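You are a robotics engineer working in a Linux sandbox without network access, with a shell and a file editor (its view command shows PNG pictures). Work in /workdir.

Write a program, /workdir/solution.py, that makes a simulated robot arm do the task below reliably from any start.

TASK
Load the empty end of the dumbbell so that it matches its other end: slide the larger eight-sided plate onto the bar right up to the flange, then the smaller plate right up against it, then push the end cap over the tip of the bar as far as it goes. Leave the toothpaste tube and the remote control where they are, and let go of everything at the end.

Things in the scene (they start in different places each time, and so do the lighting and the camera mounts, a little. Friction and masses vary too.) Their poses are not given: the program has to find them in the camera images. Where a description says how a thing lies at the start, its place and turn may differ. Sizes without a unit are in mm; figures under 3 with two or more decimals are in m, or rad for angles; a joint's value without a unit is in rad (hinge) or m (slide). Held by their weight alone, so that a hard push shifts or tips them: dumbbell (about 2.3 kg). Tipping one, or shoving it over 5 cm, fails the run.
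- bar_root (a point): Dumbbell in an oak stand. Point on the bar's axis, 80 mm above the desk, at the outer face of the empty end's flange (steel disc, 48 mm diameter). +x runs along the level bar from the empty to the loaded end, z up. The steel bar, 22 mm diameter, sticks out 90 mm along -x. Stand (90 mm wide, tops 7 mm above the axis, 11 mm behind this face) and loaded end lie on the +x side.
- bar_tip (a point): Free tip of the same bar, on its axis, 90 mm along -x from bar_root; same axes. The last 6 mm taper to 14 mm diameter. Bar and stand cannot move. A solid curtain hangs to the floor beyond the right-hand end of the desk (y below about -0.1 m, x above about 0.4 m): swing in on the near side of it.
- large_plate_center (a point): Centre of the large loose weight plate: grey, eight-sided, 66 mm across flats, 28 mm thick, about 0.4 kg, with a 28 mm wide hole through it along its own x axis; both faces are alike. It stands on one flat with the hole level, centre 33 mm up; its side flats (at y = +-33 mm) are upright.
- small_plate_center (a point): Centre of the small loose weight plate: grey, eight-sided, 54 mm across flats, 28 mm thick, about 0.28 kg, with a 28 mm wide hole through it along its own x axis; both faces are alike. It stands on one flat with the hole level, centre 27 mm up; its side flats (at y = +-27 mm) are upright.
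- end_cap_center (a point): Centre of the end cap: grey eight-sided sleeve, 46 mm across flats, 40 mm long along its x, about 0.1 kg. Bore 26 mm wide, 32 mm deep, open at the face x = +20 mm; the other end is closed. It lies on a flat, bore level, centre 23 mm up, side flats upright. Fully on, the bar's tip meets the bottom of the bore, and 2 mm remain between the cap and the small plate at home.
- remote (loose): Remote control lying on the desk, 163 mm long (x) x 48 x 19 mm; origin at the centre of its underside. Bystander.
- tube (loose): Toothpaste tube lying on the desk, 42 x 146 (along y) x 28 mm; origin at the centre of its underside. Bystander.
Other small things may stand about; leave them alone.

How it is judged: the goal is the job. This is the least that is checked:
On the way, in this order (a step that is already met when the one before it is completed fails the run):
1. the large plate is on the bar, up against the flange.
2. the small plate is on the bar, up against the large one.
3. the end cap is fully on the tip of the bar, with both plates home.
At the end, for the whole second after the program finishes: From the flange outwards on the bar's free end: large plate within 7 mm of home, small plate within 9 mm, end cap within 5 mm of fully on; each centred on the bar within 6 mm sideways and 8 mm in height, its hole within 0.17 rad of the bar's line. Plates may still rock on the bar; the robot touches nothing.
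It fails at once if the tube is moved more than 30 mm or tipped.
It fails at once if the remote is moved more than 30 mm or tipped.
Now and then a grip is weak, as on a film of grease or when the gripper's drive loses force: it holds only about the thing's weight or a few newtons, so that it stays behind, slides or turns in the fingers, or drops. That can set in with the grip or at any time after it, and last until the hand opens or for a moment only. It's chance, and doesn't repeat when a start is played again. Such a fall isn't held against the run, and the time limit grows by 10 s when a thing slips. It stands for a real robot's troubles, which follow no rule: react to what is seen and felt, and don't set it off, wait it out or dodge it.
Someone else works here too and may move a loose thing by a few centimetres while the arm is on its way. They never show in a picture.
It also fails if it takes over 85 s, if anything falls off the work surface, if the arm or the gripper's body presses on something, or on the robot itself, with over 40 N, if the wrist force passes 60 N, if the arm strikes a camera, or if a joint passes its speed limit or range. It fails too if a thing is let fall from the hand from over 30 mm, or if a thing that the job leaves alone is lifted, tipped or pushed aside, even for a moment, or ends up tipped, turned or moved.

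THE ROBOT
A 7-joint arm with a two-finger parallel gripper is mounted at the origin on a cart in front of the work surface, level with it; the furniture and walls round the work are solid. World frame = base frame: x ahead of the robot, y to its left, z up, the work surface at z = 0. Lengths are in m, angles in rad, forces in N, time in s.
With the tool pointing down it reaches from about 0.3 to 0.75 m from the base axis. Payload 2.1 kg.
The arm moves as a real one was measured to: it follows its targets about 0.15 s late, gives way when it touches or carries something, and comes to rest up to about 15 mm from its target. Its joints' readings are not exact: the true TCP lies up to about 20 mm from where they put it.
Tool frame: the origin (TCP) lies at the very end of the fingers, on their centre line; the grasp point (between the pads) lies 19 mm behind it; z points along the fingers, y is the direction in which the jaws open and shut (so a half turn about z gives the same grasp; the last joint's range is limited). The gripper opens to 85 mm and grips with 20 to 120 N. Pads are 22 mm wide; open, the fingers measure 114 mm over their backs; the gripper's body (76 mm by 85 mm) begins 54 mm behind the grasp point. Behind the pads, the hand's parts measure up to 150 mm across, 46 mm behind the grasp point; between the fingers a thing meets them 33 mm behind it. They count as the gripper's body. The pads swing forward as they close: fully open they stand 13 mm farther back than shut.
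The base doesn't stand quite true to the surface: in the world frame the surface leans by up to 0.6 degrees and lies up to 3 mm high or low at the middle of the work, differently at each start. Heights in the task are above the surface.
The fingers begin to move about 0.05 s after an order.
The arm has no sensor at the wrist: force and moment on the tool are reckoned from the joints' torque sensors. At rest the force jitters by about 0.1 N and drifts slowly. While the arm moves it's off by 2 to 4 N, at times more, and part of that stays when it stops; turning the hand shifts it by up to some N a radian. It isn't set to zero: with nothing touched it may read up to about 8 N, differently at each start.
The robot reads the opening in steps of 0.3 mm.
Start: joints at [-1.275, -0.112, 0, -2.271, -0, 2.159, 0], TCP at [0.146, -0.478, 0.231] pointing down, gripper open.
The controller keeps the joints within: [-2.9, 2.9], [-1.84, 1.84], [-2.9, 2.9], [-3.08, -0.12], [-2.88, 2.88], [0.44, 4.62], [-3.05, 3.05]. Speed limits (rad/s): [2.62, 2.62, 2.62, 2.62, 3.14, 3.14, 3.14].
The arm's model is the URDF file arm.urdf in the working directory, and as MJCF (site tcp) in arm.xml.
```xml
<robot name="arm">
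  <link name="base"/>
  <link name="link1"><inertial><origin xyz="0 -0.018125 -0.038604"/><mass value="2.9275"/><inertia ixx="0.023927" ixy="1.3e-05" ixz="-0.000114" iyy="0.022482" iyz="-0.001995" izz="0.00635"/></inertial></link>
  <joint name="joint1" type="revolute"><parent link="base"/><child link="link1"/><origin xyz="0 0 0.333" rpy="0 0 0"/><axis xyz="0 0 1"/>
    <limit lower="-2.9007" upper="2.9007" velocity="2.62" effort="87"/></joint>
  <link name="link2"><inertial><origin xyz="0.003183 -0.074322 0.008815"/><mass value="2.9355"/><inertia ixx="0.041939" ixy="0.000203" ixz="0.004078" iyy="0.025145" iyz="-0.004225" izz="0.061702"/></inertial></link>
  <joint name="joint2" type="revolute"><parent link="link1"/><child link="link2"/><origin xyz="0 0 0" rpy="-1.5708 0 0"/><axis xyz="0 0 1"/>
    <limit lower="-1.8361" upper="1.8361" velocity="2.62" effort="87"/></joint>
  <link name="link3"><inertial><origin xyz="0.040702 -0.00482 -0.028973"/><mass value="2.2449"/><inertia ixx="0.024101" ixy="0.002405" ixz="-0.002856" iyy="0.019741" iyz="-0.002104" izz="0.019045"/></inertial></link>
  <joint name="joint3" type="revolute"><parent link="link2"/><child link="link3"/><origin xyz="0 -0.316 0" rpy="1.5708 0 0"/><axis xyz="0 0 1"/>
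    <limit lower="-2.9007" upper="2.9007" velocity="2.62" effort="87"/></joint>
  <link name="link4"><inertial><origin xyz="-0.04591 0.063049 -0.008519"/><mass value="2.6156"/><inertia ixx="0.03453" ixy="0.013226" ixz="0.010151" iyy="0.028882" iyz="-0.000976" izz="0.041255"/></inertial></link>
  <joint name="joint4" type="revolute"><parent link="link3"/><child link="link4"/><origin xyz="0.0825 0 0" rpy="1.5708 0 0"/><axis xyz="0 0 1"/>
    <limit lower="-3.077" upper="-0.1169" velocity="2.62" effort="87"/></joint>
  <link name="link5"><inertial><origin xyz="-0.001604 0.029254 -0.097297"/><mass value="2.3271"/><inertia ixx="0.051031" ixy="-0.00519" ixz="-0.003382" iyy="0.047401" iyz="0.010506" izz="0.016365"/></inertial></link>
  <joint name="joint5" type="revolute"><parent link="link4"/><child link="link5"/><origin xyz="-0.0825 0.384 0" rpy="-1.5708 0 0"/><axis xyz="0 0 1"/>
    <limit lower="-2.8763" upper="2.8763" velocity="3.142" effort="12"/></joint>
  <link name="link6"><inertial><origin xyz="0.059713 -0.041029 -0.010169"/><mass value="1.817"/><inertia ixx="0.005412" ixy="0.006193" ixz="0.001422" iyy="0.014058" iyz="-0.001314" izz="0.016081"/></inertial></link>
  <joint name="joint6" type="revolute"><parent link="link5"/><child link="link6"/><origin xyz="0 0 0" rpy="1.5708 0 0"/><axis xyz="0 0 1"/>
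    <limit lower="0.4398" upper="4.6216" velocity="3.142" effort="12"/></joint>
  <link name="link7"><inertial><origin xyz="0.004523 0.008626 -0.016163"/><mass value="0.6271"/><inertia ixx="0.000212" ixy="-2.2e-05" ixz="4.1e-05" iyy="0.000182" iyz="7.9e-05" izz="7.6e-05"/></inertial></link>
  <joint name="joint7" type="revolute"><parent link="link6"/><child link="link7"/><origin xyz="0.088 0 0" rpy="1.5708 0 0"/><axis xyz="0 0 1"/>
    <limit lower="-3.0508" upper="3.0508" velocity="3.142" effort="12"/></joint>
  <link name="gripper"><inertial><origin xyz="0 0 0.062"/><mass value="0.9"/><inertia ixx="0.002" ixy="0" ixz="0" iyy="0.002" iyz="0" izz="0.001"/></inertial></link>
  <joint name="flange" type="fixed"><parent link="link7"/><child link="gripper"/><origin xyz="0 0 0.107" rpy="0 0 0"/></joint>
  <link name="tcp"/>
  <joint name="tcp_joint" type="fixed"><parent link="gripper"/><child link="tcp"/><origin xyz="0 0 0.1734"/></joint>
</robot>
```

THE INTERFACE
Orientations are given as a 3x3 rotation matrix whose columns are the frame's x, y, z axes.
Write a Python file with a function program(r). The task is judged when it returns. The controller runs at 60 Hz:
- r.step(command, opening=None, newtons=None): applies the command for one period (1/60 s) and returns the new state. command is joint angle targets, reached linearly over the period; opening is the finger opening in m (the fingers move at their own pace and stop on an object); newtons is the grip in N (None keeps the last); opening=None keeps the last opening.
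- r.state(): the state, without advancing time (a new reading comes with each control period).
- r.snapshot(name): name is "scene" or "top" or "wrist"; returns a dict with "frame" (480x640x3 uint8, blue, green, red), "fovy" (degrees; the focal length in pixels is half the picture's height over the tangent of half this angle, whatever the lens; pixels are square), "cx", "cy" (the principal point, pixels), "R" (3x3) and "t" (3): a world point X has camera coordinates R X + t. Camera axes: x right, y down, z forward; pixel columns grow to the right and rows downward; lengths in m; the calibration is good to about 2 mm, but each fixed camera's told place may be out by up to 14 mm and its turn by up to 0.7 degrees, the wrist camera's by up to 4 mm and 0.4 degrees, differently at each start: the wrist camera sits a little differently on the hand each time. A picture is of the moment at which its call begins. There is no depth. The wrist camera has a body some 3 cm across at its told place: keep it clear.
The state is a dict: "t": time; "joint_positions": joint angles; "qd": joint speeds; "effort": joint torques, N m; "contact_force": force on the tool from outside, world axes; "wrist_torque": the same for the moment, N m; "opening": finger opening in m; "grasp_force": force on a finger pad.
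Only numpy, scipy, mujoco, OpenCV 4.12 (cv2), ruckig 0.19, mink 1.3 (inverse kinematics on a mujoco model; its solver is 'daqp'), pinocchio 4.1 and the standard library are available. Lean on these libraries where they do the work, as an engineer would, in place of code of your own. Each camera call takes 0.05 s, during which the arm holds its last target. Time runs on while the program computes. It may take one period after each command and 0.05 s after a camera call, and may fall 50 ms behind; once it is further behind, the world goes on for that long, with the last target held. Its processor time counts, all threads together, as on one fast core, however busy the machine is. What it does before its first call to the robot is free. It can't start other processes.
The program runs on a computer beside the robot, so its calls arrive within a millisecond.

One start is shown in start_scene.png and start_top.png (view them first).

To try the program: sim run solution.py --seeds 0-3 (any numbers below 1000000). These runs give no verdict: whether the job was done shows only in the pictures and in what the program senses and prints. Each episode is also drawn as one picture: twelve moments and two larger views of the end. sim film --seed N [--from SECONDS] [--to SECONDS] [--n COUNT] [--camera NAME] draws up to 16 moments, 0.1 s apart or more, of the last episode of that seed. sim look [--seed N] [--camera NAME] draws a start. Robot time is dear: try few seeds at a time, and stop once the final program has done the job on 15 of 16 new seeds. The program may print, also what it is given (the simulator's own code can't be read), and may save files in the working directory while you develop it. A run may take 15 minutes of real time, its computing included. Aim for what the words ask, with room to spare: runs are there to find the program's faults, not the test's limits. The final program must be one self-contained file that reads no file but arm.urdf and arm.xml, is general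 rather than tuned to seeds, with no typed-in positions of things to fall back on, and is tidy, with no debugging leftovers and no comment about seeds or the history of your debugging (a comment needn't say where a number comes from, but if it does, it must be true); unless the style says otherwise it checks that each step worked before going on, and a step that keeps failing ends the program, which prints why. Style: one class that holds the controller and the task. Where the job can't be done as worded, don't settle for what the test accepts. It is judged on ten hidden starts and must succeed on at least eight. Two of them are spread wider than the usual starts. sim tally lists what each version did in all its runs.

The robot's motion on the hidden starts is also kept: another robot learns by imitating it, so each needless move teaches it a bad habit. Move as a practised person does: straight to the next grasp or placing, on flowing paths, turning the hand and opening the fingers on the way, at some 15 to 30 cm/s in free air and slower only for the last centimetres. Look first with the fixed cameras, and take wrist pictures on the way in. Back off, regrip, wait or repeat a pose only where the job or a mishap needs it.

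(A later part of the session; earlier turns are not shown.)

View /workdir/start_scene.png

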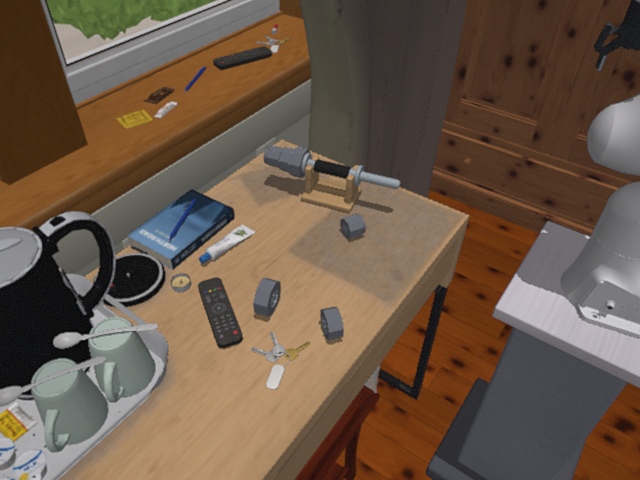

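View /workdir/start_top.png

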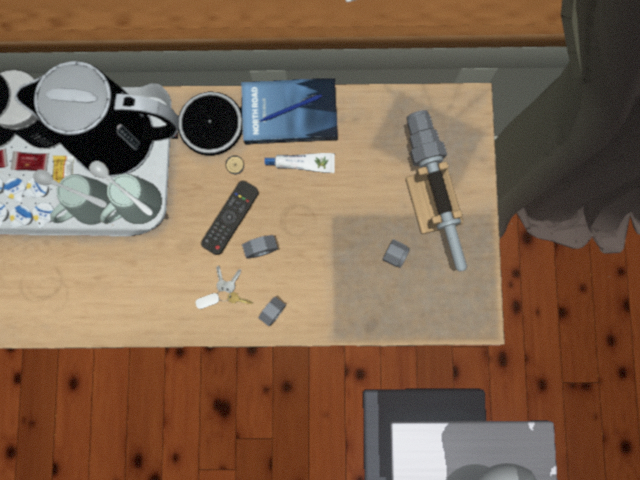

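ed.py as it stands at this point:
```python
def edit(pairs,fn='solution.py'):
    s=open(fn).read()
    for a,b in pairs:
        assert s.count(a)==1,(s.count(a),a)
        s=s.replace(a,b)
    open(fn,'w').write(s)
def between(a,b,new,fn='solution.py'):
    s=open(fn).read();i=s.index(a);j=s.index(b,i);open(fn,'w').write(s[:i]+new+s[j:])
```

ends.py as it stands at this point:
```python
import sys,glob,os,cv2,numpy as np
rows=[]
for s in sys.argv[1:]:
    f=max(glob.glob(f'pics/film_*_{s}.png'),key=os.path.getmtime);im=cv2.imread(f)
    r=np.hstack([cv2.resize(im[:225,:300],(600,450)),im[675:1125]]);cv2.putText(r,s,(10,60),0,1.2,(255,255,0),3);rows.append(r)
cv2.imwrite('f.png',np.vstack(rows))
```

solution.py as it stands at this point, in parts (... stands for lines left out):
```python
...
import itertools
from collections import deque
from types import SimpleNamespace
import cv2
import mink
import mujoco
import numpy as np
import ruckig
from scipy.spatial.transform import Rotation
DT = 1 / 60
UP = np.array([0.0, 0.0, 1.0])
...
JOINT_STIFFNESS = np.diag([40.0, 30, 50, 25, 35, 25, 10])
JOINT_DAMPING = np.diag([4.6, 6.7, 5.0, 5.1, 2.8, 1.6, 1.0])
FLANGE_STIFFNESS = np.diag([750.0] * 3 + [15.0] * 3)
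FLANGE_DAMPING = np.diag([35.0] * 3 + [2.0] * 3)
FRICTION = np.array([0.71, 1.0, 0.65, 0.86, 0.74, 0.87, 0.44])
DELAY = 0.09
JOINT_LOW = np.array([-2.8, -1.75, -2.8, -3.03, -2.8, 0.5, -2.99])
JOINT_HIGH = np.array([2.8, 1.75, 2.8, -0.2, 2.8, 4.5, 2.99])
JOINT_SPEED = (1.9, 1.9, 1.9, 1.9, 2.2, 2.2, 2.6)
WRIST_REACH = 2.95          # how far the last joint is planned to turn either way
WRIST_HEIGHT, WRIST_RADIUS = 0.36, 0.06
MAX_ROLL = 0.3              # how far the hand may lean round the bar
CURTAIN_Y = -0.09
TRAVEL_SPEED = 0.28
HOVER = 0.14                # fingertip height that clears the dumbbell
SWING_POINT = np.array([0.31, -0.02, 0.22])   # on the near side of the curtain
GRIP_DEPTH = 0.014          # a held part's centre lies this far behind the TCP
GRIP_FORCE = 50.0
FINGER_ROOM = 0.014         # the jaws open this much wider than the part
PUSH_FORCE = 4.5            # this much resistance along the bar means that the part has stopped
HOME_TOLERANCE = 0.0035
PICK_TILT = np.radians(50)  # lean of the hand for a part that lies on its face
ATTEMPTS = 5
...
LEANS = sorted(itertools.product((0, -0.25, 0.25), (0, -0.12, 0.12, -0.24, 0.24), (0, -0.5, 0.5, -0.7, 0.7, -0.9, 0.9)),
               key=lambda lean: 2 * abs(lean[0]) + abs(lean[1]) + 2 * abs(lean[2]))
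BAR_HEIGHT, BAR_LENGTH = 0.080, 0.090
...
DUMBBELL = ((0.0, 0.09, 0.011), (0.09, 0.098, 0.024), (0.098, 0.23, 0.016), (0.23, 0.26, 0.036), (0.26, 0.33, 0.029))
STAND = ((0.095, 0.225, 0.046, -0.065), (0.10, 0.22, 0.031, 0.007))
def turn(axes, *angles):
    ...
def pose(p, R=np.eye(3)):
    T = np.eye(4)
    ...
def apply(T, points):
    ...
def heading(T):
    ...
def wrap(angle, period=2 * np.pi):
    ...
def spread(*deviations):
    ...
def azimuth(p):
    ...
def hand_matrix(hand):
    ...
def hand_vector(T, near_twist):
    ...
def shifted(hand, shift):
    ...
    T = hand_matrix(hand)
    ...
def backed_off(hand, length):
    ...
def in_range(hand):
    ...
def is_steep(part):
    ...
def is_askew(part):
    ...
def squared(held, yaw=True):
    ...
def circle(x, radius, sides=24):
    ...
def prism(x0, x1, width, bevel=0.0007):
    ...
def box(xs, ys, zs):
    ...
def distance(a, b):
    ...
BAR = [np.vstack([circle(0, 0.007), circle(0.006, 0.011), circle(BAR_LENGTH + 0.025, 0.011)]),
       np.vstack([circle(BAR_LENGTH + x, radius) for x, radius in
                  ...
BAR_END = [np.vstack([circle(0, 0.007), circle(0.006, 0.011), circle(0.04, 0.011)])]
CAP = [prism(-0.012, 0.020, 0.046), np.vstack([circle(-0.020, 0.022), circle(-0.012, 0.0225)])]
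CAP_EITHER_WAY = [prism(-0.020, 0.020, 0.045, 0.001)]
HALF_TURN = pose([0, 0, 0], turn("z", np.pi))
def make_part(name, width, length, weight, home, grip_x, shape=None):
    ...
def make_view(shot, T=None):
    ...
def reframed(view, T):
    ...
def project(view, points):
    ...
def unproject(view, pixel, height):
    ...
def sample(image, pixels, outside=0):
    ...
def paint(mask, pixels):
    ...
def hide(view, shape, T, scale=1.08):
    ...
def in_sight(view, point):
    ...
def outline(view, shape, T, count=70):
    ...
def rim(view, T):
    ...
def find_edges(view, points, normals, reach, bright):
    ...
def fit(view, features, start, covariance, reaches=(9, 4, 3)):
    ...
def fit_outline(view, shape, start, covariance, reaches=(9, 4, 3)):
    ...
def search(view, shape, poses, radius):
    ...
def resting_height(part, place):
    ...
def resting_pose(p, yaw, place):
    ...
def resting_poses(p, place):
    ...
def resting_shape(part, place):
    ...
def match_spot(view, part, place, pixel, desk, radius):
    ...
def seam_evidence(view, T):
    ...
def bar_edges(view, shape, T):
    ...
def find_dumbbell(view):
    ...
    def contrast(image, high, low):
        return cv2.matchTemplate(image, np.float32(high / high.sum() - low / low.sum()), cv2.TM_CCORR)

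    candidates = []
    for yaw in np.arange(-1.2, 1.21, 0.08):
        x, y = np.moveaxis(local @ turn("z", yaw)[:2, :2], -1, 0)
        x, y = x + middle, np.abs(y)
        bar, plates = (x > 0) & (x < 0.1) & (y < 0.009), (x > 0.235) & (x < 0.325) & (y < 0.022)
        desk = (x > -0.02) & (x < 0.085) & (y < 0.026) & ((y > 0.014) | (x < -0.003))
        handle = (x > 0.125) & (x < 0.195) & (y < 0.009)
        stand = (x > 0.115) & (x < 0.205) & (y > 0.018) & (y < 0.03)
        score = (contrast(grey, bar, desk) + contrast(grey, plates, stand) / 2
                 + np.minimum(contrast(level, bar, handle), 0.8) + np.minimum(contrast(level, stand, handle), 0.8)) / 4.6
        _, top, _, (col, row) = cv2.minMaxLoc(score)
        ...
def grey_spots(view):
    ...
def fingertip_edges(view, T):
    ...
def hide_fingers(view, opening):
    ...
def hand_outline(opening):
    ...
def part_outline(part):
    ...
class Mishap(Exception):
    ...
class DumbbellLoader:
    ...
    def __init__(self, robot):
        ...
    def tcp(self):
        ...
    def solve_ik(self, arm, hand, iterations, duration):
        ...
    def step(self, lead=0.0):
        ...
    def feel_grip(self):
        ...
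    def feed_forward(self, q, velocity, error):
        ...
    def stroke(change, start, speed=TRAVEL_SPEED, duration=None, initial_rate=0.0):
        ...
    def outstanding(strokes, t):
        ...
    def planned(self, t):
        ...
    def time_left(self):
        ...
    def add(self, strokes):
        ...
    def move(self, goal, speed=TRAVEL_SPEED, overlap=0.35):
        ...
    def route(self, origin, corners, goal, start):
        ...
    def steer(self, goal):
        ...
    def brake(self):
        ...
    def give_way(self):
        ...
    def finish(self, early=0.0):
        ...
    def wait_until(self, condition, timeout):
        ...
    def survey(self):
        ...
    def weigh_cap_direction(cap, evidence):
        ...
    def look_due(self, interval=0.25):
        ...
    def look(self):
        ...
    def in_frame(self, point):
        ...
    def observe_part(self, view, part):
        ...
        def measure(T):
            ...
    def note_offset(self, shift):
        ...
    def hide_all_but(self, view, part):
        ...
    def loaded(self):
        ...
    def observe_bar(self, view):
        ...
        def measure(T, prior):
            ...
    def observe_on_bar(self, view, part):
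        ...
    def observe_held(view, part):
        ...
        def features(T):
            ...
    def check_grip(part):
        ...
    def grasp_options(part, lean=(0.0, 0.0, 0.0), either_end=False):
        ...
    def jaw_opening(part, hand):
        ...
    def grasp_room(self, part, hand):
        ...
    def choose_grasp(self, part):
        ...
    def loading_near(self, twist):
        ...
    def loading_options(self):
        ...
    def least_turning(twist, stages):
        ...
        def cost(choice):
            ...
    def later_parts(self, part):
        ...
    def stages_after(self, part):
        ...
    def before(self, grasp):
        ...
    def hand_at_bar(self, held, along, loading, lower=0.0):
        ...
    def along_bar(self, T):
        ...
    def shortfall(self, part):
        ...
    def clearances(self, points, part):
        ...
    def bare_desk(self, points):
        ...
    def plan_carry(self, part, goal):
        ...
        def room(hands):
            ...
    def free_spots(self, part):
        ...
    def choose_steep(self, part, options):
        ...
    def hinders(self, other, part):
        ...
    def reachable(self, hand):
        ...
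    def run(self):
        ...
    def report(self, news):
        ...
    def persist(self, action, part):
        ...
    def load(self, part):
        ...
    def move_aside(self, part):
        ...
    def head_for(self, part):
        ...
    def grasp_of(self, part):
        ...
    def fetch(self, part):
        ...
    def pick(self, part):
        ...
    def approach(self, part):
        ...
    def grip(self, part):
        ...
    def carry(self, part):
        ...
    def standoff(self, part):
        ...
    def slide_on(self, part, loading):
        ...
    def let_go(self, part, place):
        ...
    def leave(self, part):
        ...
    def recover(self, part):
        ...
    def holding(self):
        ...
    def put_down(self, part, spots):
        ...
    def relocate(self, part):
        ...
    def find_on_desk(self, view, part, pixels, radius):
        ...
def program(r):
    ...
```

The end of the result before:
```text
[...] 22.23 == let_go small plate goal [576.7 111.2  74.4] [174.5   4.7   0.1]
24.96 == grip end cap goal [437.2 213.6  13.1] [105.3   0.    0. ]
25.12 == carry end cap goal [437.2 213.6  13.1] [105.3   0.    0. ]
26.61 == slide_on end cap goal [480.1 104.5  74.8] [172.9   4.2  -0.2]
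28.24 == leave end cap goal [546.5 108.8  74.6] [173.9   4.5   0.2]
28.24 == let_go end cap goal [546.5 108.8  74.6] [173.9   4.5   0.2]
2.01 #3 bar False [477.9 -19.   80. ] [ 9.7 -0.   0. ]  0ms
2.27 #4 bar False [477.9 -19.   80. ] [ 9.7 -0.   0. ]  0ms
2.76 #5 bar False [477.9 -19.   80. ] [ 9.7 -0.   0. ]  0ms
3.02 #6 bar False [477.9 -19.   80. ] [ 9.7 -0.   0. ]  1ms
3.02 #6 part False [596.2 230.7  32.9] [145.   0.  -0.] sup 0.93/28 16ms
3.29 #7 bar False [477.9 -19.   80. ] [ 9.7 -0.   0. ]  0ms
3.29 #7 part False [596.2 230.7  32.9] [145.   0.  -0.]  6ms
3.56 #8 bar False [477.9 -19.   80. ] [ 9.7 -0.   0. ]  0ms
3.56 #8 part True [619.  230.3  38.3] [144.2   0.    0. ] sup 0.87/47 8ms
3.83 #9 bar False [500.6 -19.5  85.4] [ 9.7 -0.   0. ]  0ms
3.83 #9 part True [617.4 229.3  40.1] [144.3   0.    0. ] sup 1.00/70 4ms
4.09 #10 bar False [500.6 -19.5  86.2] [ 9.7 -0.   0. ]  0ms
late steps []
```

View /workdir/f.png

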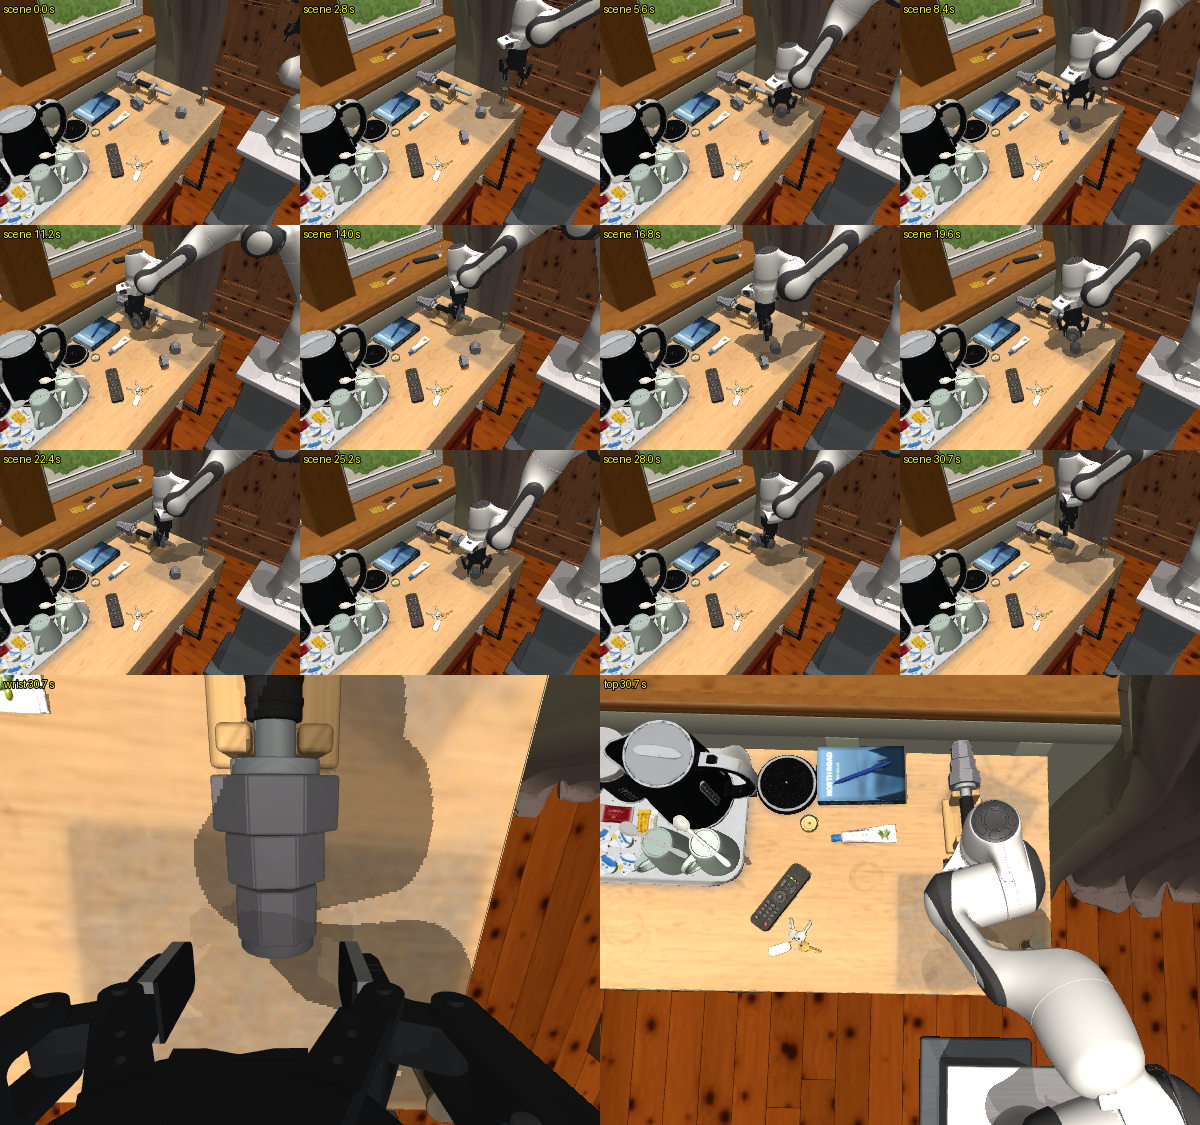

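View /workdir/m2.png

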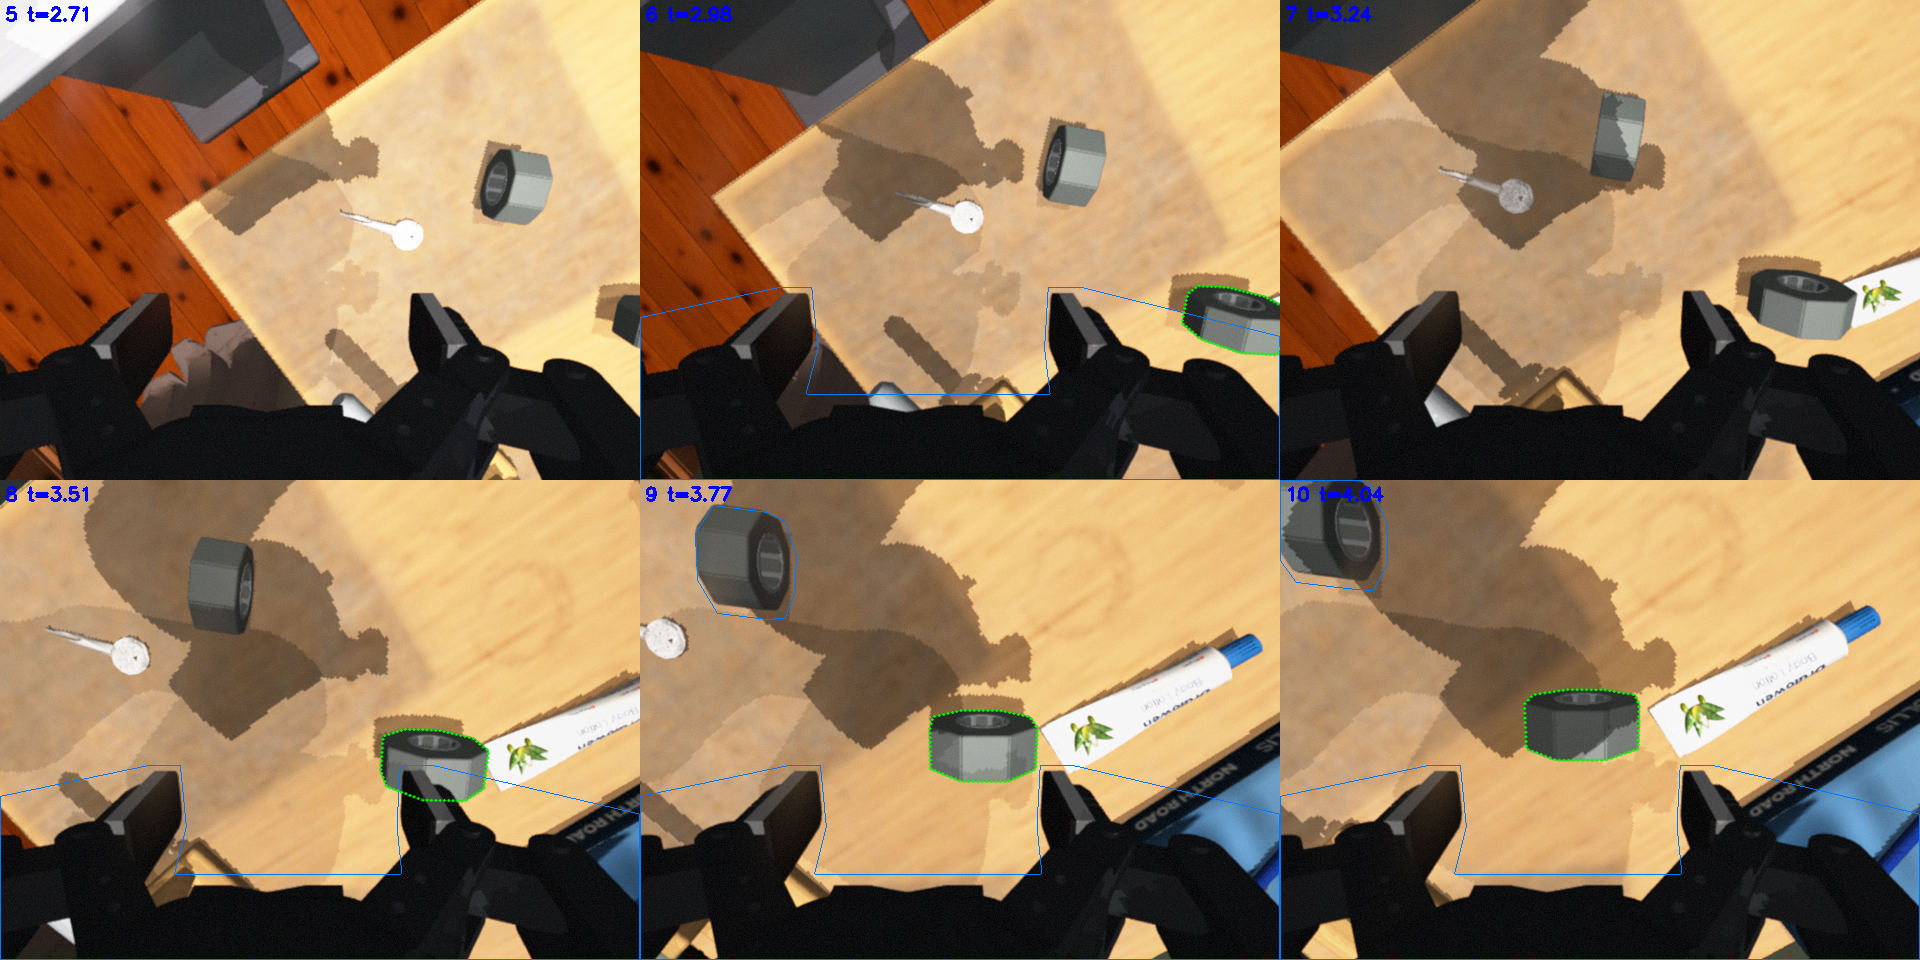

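```bash
cd /workdir && awk 'length>120{print FNR": "$0}' solution.py; grep -n "DBG\|clear_view" solution.py; python - <<'E'
from ed import *
edit([("""        score = (contrast(grey, bar, desk) + contrast(grey, plates, stand) / 2
                 + np.minimum(contrast(level, bar, handle), 0.8) + np.minimum(contrast(level, stand, handle), 0.8)) / 4.6
""","""        steel = contrast(grey, bar, desk) + contrast(grey, plates, stand) / 2
        dark_handle = sum(np.minimum(contrast(level, bright, handle), 0.8) for bright in (bar, stand))
        score = (steel + dark_handle) / 4.6
""")])
E
cp solution.py v6.py; sim run solution.py --seeds 104-107 | grep -v drawn; python ends.py 36 104 105 106 107
```

View /workdir/f.png

```text
432:                  + np.minimum(contrast(level, bar, handle), 0.8) + np.minimum(contrast(level, stand, handle), 0.8)) / 4.6
seed 104: ran (26.73 s, 0.45 s of it while the program computed)
  peaks (forces smoothed over 0.04 s; joint_speed as a share of its limit): {'wrist_N': 12.08, 'joint_speed': 0.66}
  printed:
    10.4 s: the large plate is home, seen 0.3 mm from its place
    16.6 s: the small plate is home, seen 0.1 mm from its place
    25.3 s: the end cap is home, seen 0.1 mm from its place
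seed 105: ran (27.75 s, 0.15 s of it while the program computed)
  peaks (forces smoothed over 0.04 s; joint_speed as a share of its limit): {'wrist_N': 10.87, 'joint_speed': 0.65}; upsets: ['large_plate was moved 29 mm at 3.6 s']
  printed:
    10.9 s: the large plate is home, seen 0.2 mm from its place
    17.4 s: the small plate is home, seen 0.5 mm from its place
    26.3 s: the end cap is home, seen 1.9 mm from its place
seed 106: ran (25.97 s, 0.23 s of it while the program computed)
  peaks (forces smoothed over 0.04 s; joint_speed as a share of its limit): {'wrist_N': 10.53, 'joint_speed': 0.62}
  printed:
    9.6 s: the large plate is home, seen 0.4 mm from its place
    16.4 s: the small plate is home, seen 0.5 mm from its place
    24.5 s: the end cap is home, seen 1.6 mm from its place
seed 107: ran (26.54 s, 0.38 s of it while the program computed)
  peaks (forces smoothed over 0.04 s; joint_speed as a share of its limit): {'wrist_N': 10.22, 'joint_speed': 0.47}
  printed:
    10.4 s: the large plate is home, seen 0.9 mm from its place
    17.9 s: the small plate is home, seen 0.1 mm from its place
    25.1 s: the end cap is home, seen 0.4 mm from its place
4 run
```

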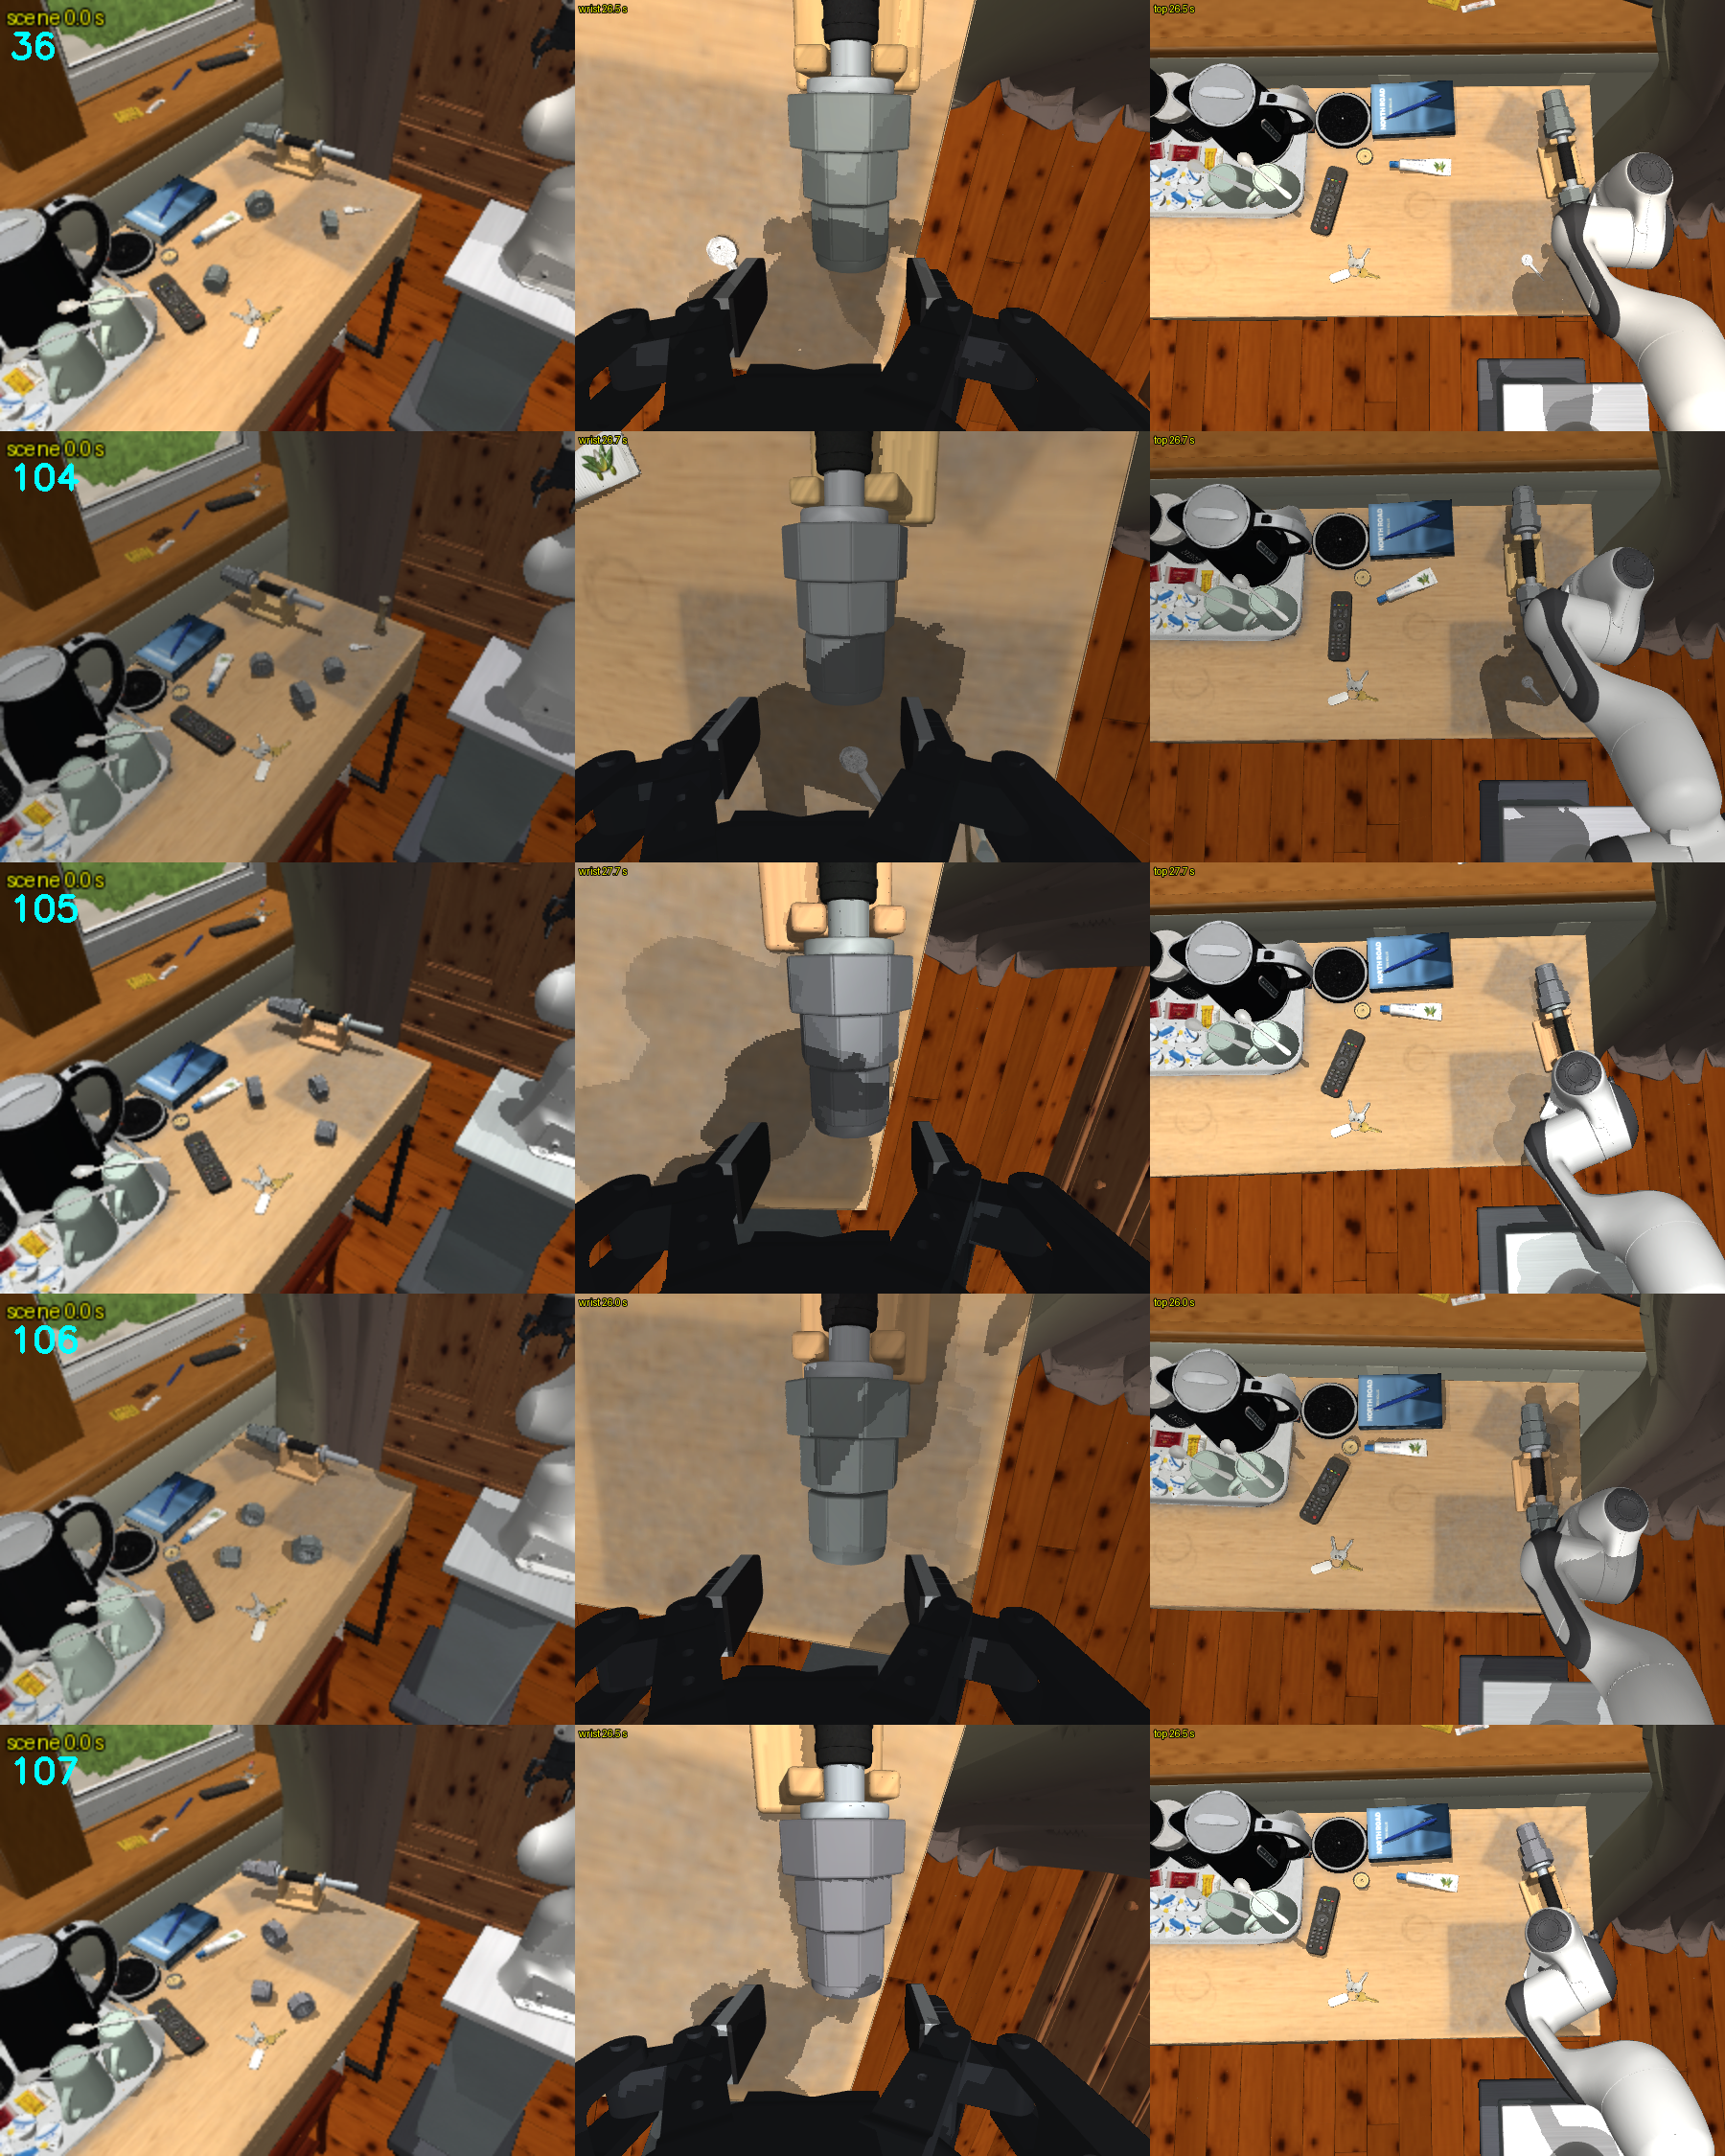

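```bash
cd /workdir && sim run solution.py --seeds 108-113 | grep -v drawn; cat > ends.py <<'E'
import sys,glob,os,cv2,numpy as np
rows=[]
for s in sys.argv[1:]:
    f=max(glob.glob(f'pics/film_*_{s}.png'),key=os.path.getmtime);im=cv2.imread(f)
    a,b=im[:225,:300],im[450:675,900:1200];d=cv2.absdiff(a,b)
    r=np.hstack([cv2.resize(x,(440,330)) for x in (a,b,np.clip(d*2.5,0,255).astype(np.uint8),im[675:1125,:600])]);cv2.putText(r,s,(10,60),0,1.2,(255,255,0),3);rows.append(r)
cv2.imwrite('f.png',np.vstack(rows))
E
python ends.py 108 109 110 111 112 113; python show.py 36 p
```

View /workdir/f.png

View /workdir/m.png

```text
seed 108: ran (27.95 s, 0.28 s of it while the program computed)
  peaks (forces smoothed over 0.04 s; joint_speed as a share of its limit): {'wrist_N': 12.41, 'joint_speed': 0.6}; upsets: ['large_plate was moved 27 mm at 2.7 s']
  printed:
    9.0 s: the large plate is home, seen 0.6 mm from its place
    16.3 s: the small plate is home, seen 0.3 mm from its place
    18.8 s: the grip on the end cap has gone slack
    26.5 s: the end cap is home, seen 0.7 mm from its place
seed 109: ran (28.0 s, 0.18 s of it while the program computed)
  peaks (forces smoothed over 0.04 s; joint_speed as a share of its limit): {'wrist_N': 9.75, 'joint_speed': 0.66}
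  printed:
    10.9 s: the large plate is home, seen 0.0 mm from its place
    19.2 s: the small plate is home, seen 0.5 mm from its place
    26.6 s: the end cap is home, seen 1.0 mm from its place
seed 110: ran (23.96 s, 0.28 s of it while the program computed)
  peaks (forces smoothed over 0.04 s; joint_speed as a share of its limit): {'wrist_N': 10.59, 'joint_speed': 0.58}
  printed:
    9.8 s: the large plate is home, seen 0.1 mm from its place
    16.9 s: the small plate is home, seen 0.2 mm from its place
    22.5 s: the end cap is home, seen 0.6 mm from its place
seed 111: ran (31.17 s, 0.23 s of it while the program computed)
  peaks (forces smoothed over 0.04 s; joint_speed as a share of its limit): {'wrist_N': 10.68, 'joint_speed': 0.68}
  printed:
    9.9 s: the large plate is home, seen 0.2 mm from its place
    16.8 s: the small plate is home, seen 0.4 mm from its place
    21.2 s: the grip on the end cap has gone slack
    29.7 s: the end cap is home, seen 0.6 mm from its place
seed 112: ran (24.64 s, 0.17 s of it while the program computed)
  peaks (forces smoothed over 0.04 s; joint_speed as a share of its limit): {'wrist_N': 11.12, 'joint_speed': 0.47}
  printed:
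    9.9 s: the large plate is home, seen 0.9 mm from its place
    16.4 s: the small plate is home, seen 0.2 mm from its place
    23.2 s: the end cap is home, seen 1.3 mm from its place
seed 113: ran (27.38 s, 0.2 s of it while the program computed)
  peaks (forces smoothed over 0.04 s; joint_speed as a share of its limit): {'wrist_N': 12.91, 'joint_speed': 0.38}
  printed:
    5.2 s: the grip on the large plate has gone slack
    13.2 s: the large plate is home, seen 0.2 mm from its place
    19.1 s: the small plate is home, seen 0.8 mm from its place
    25.9 s: the end cap is home, seen 1.6 mm from its place
6 run
late steps []
```

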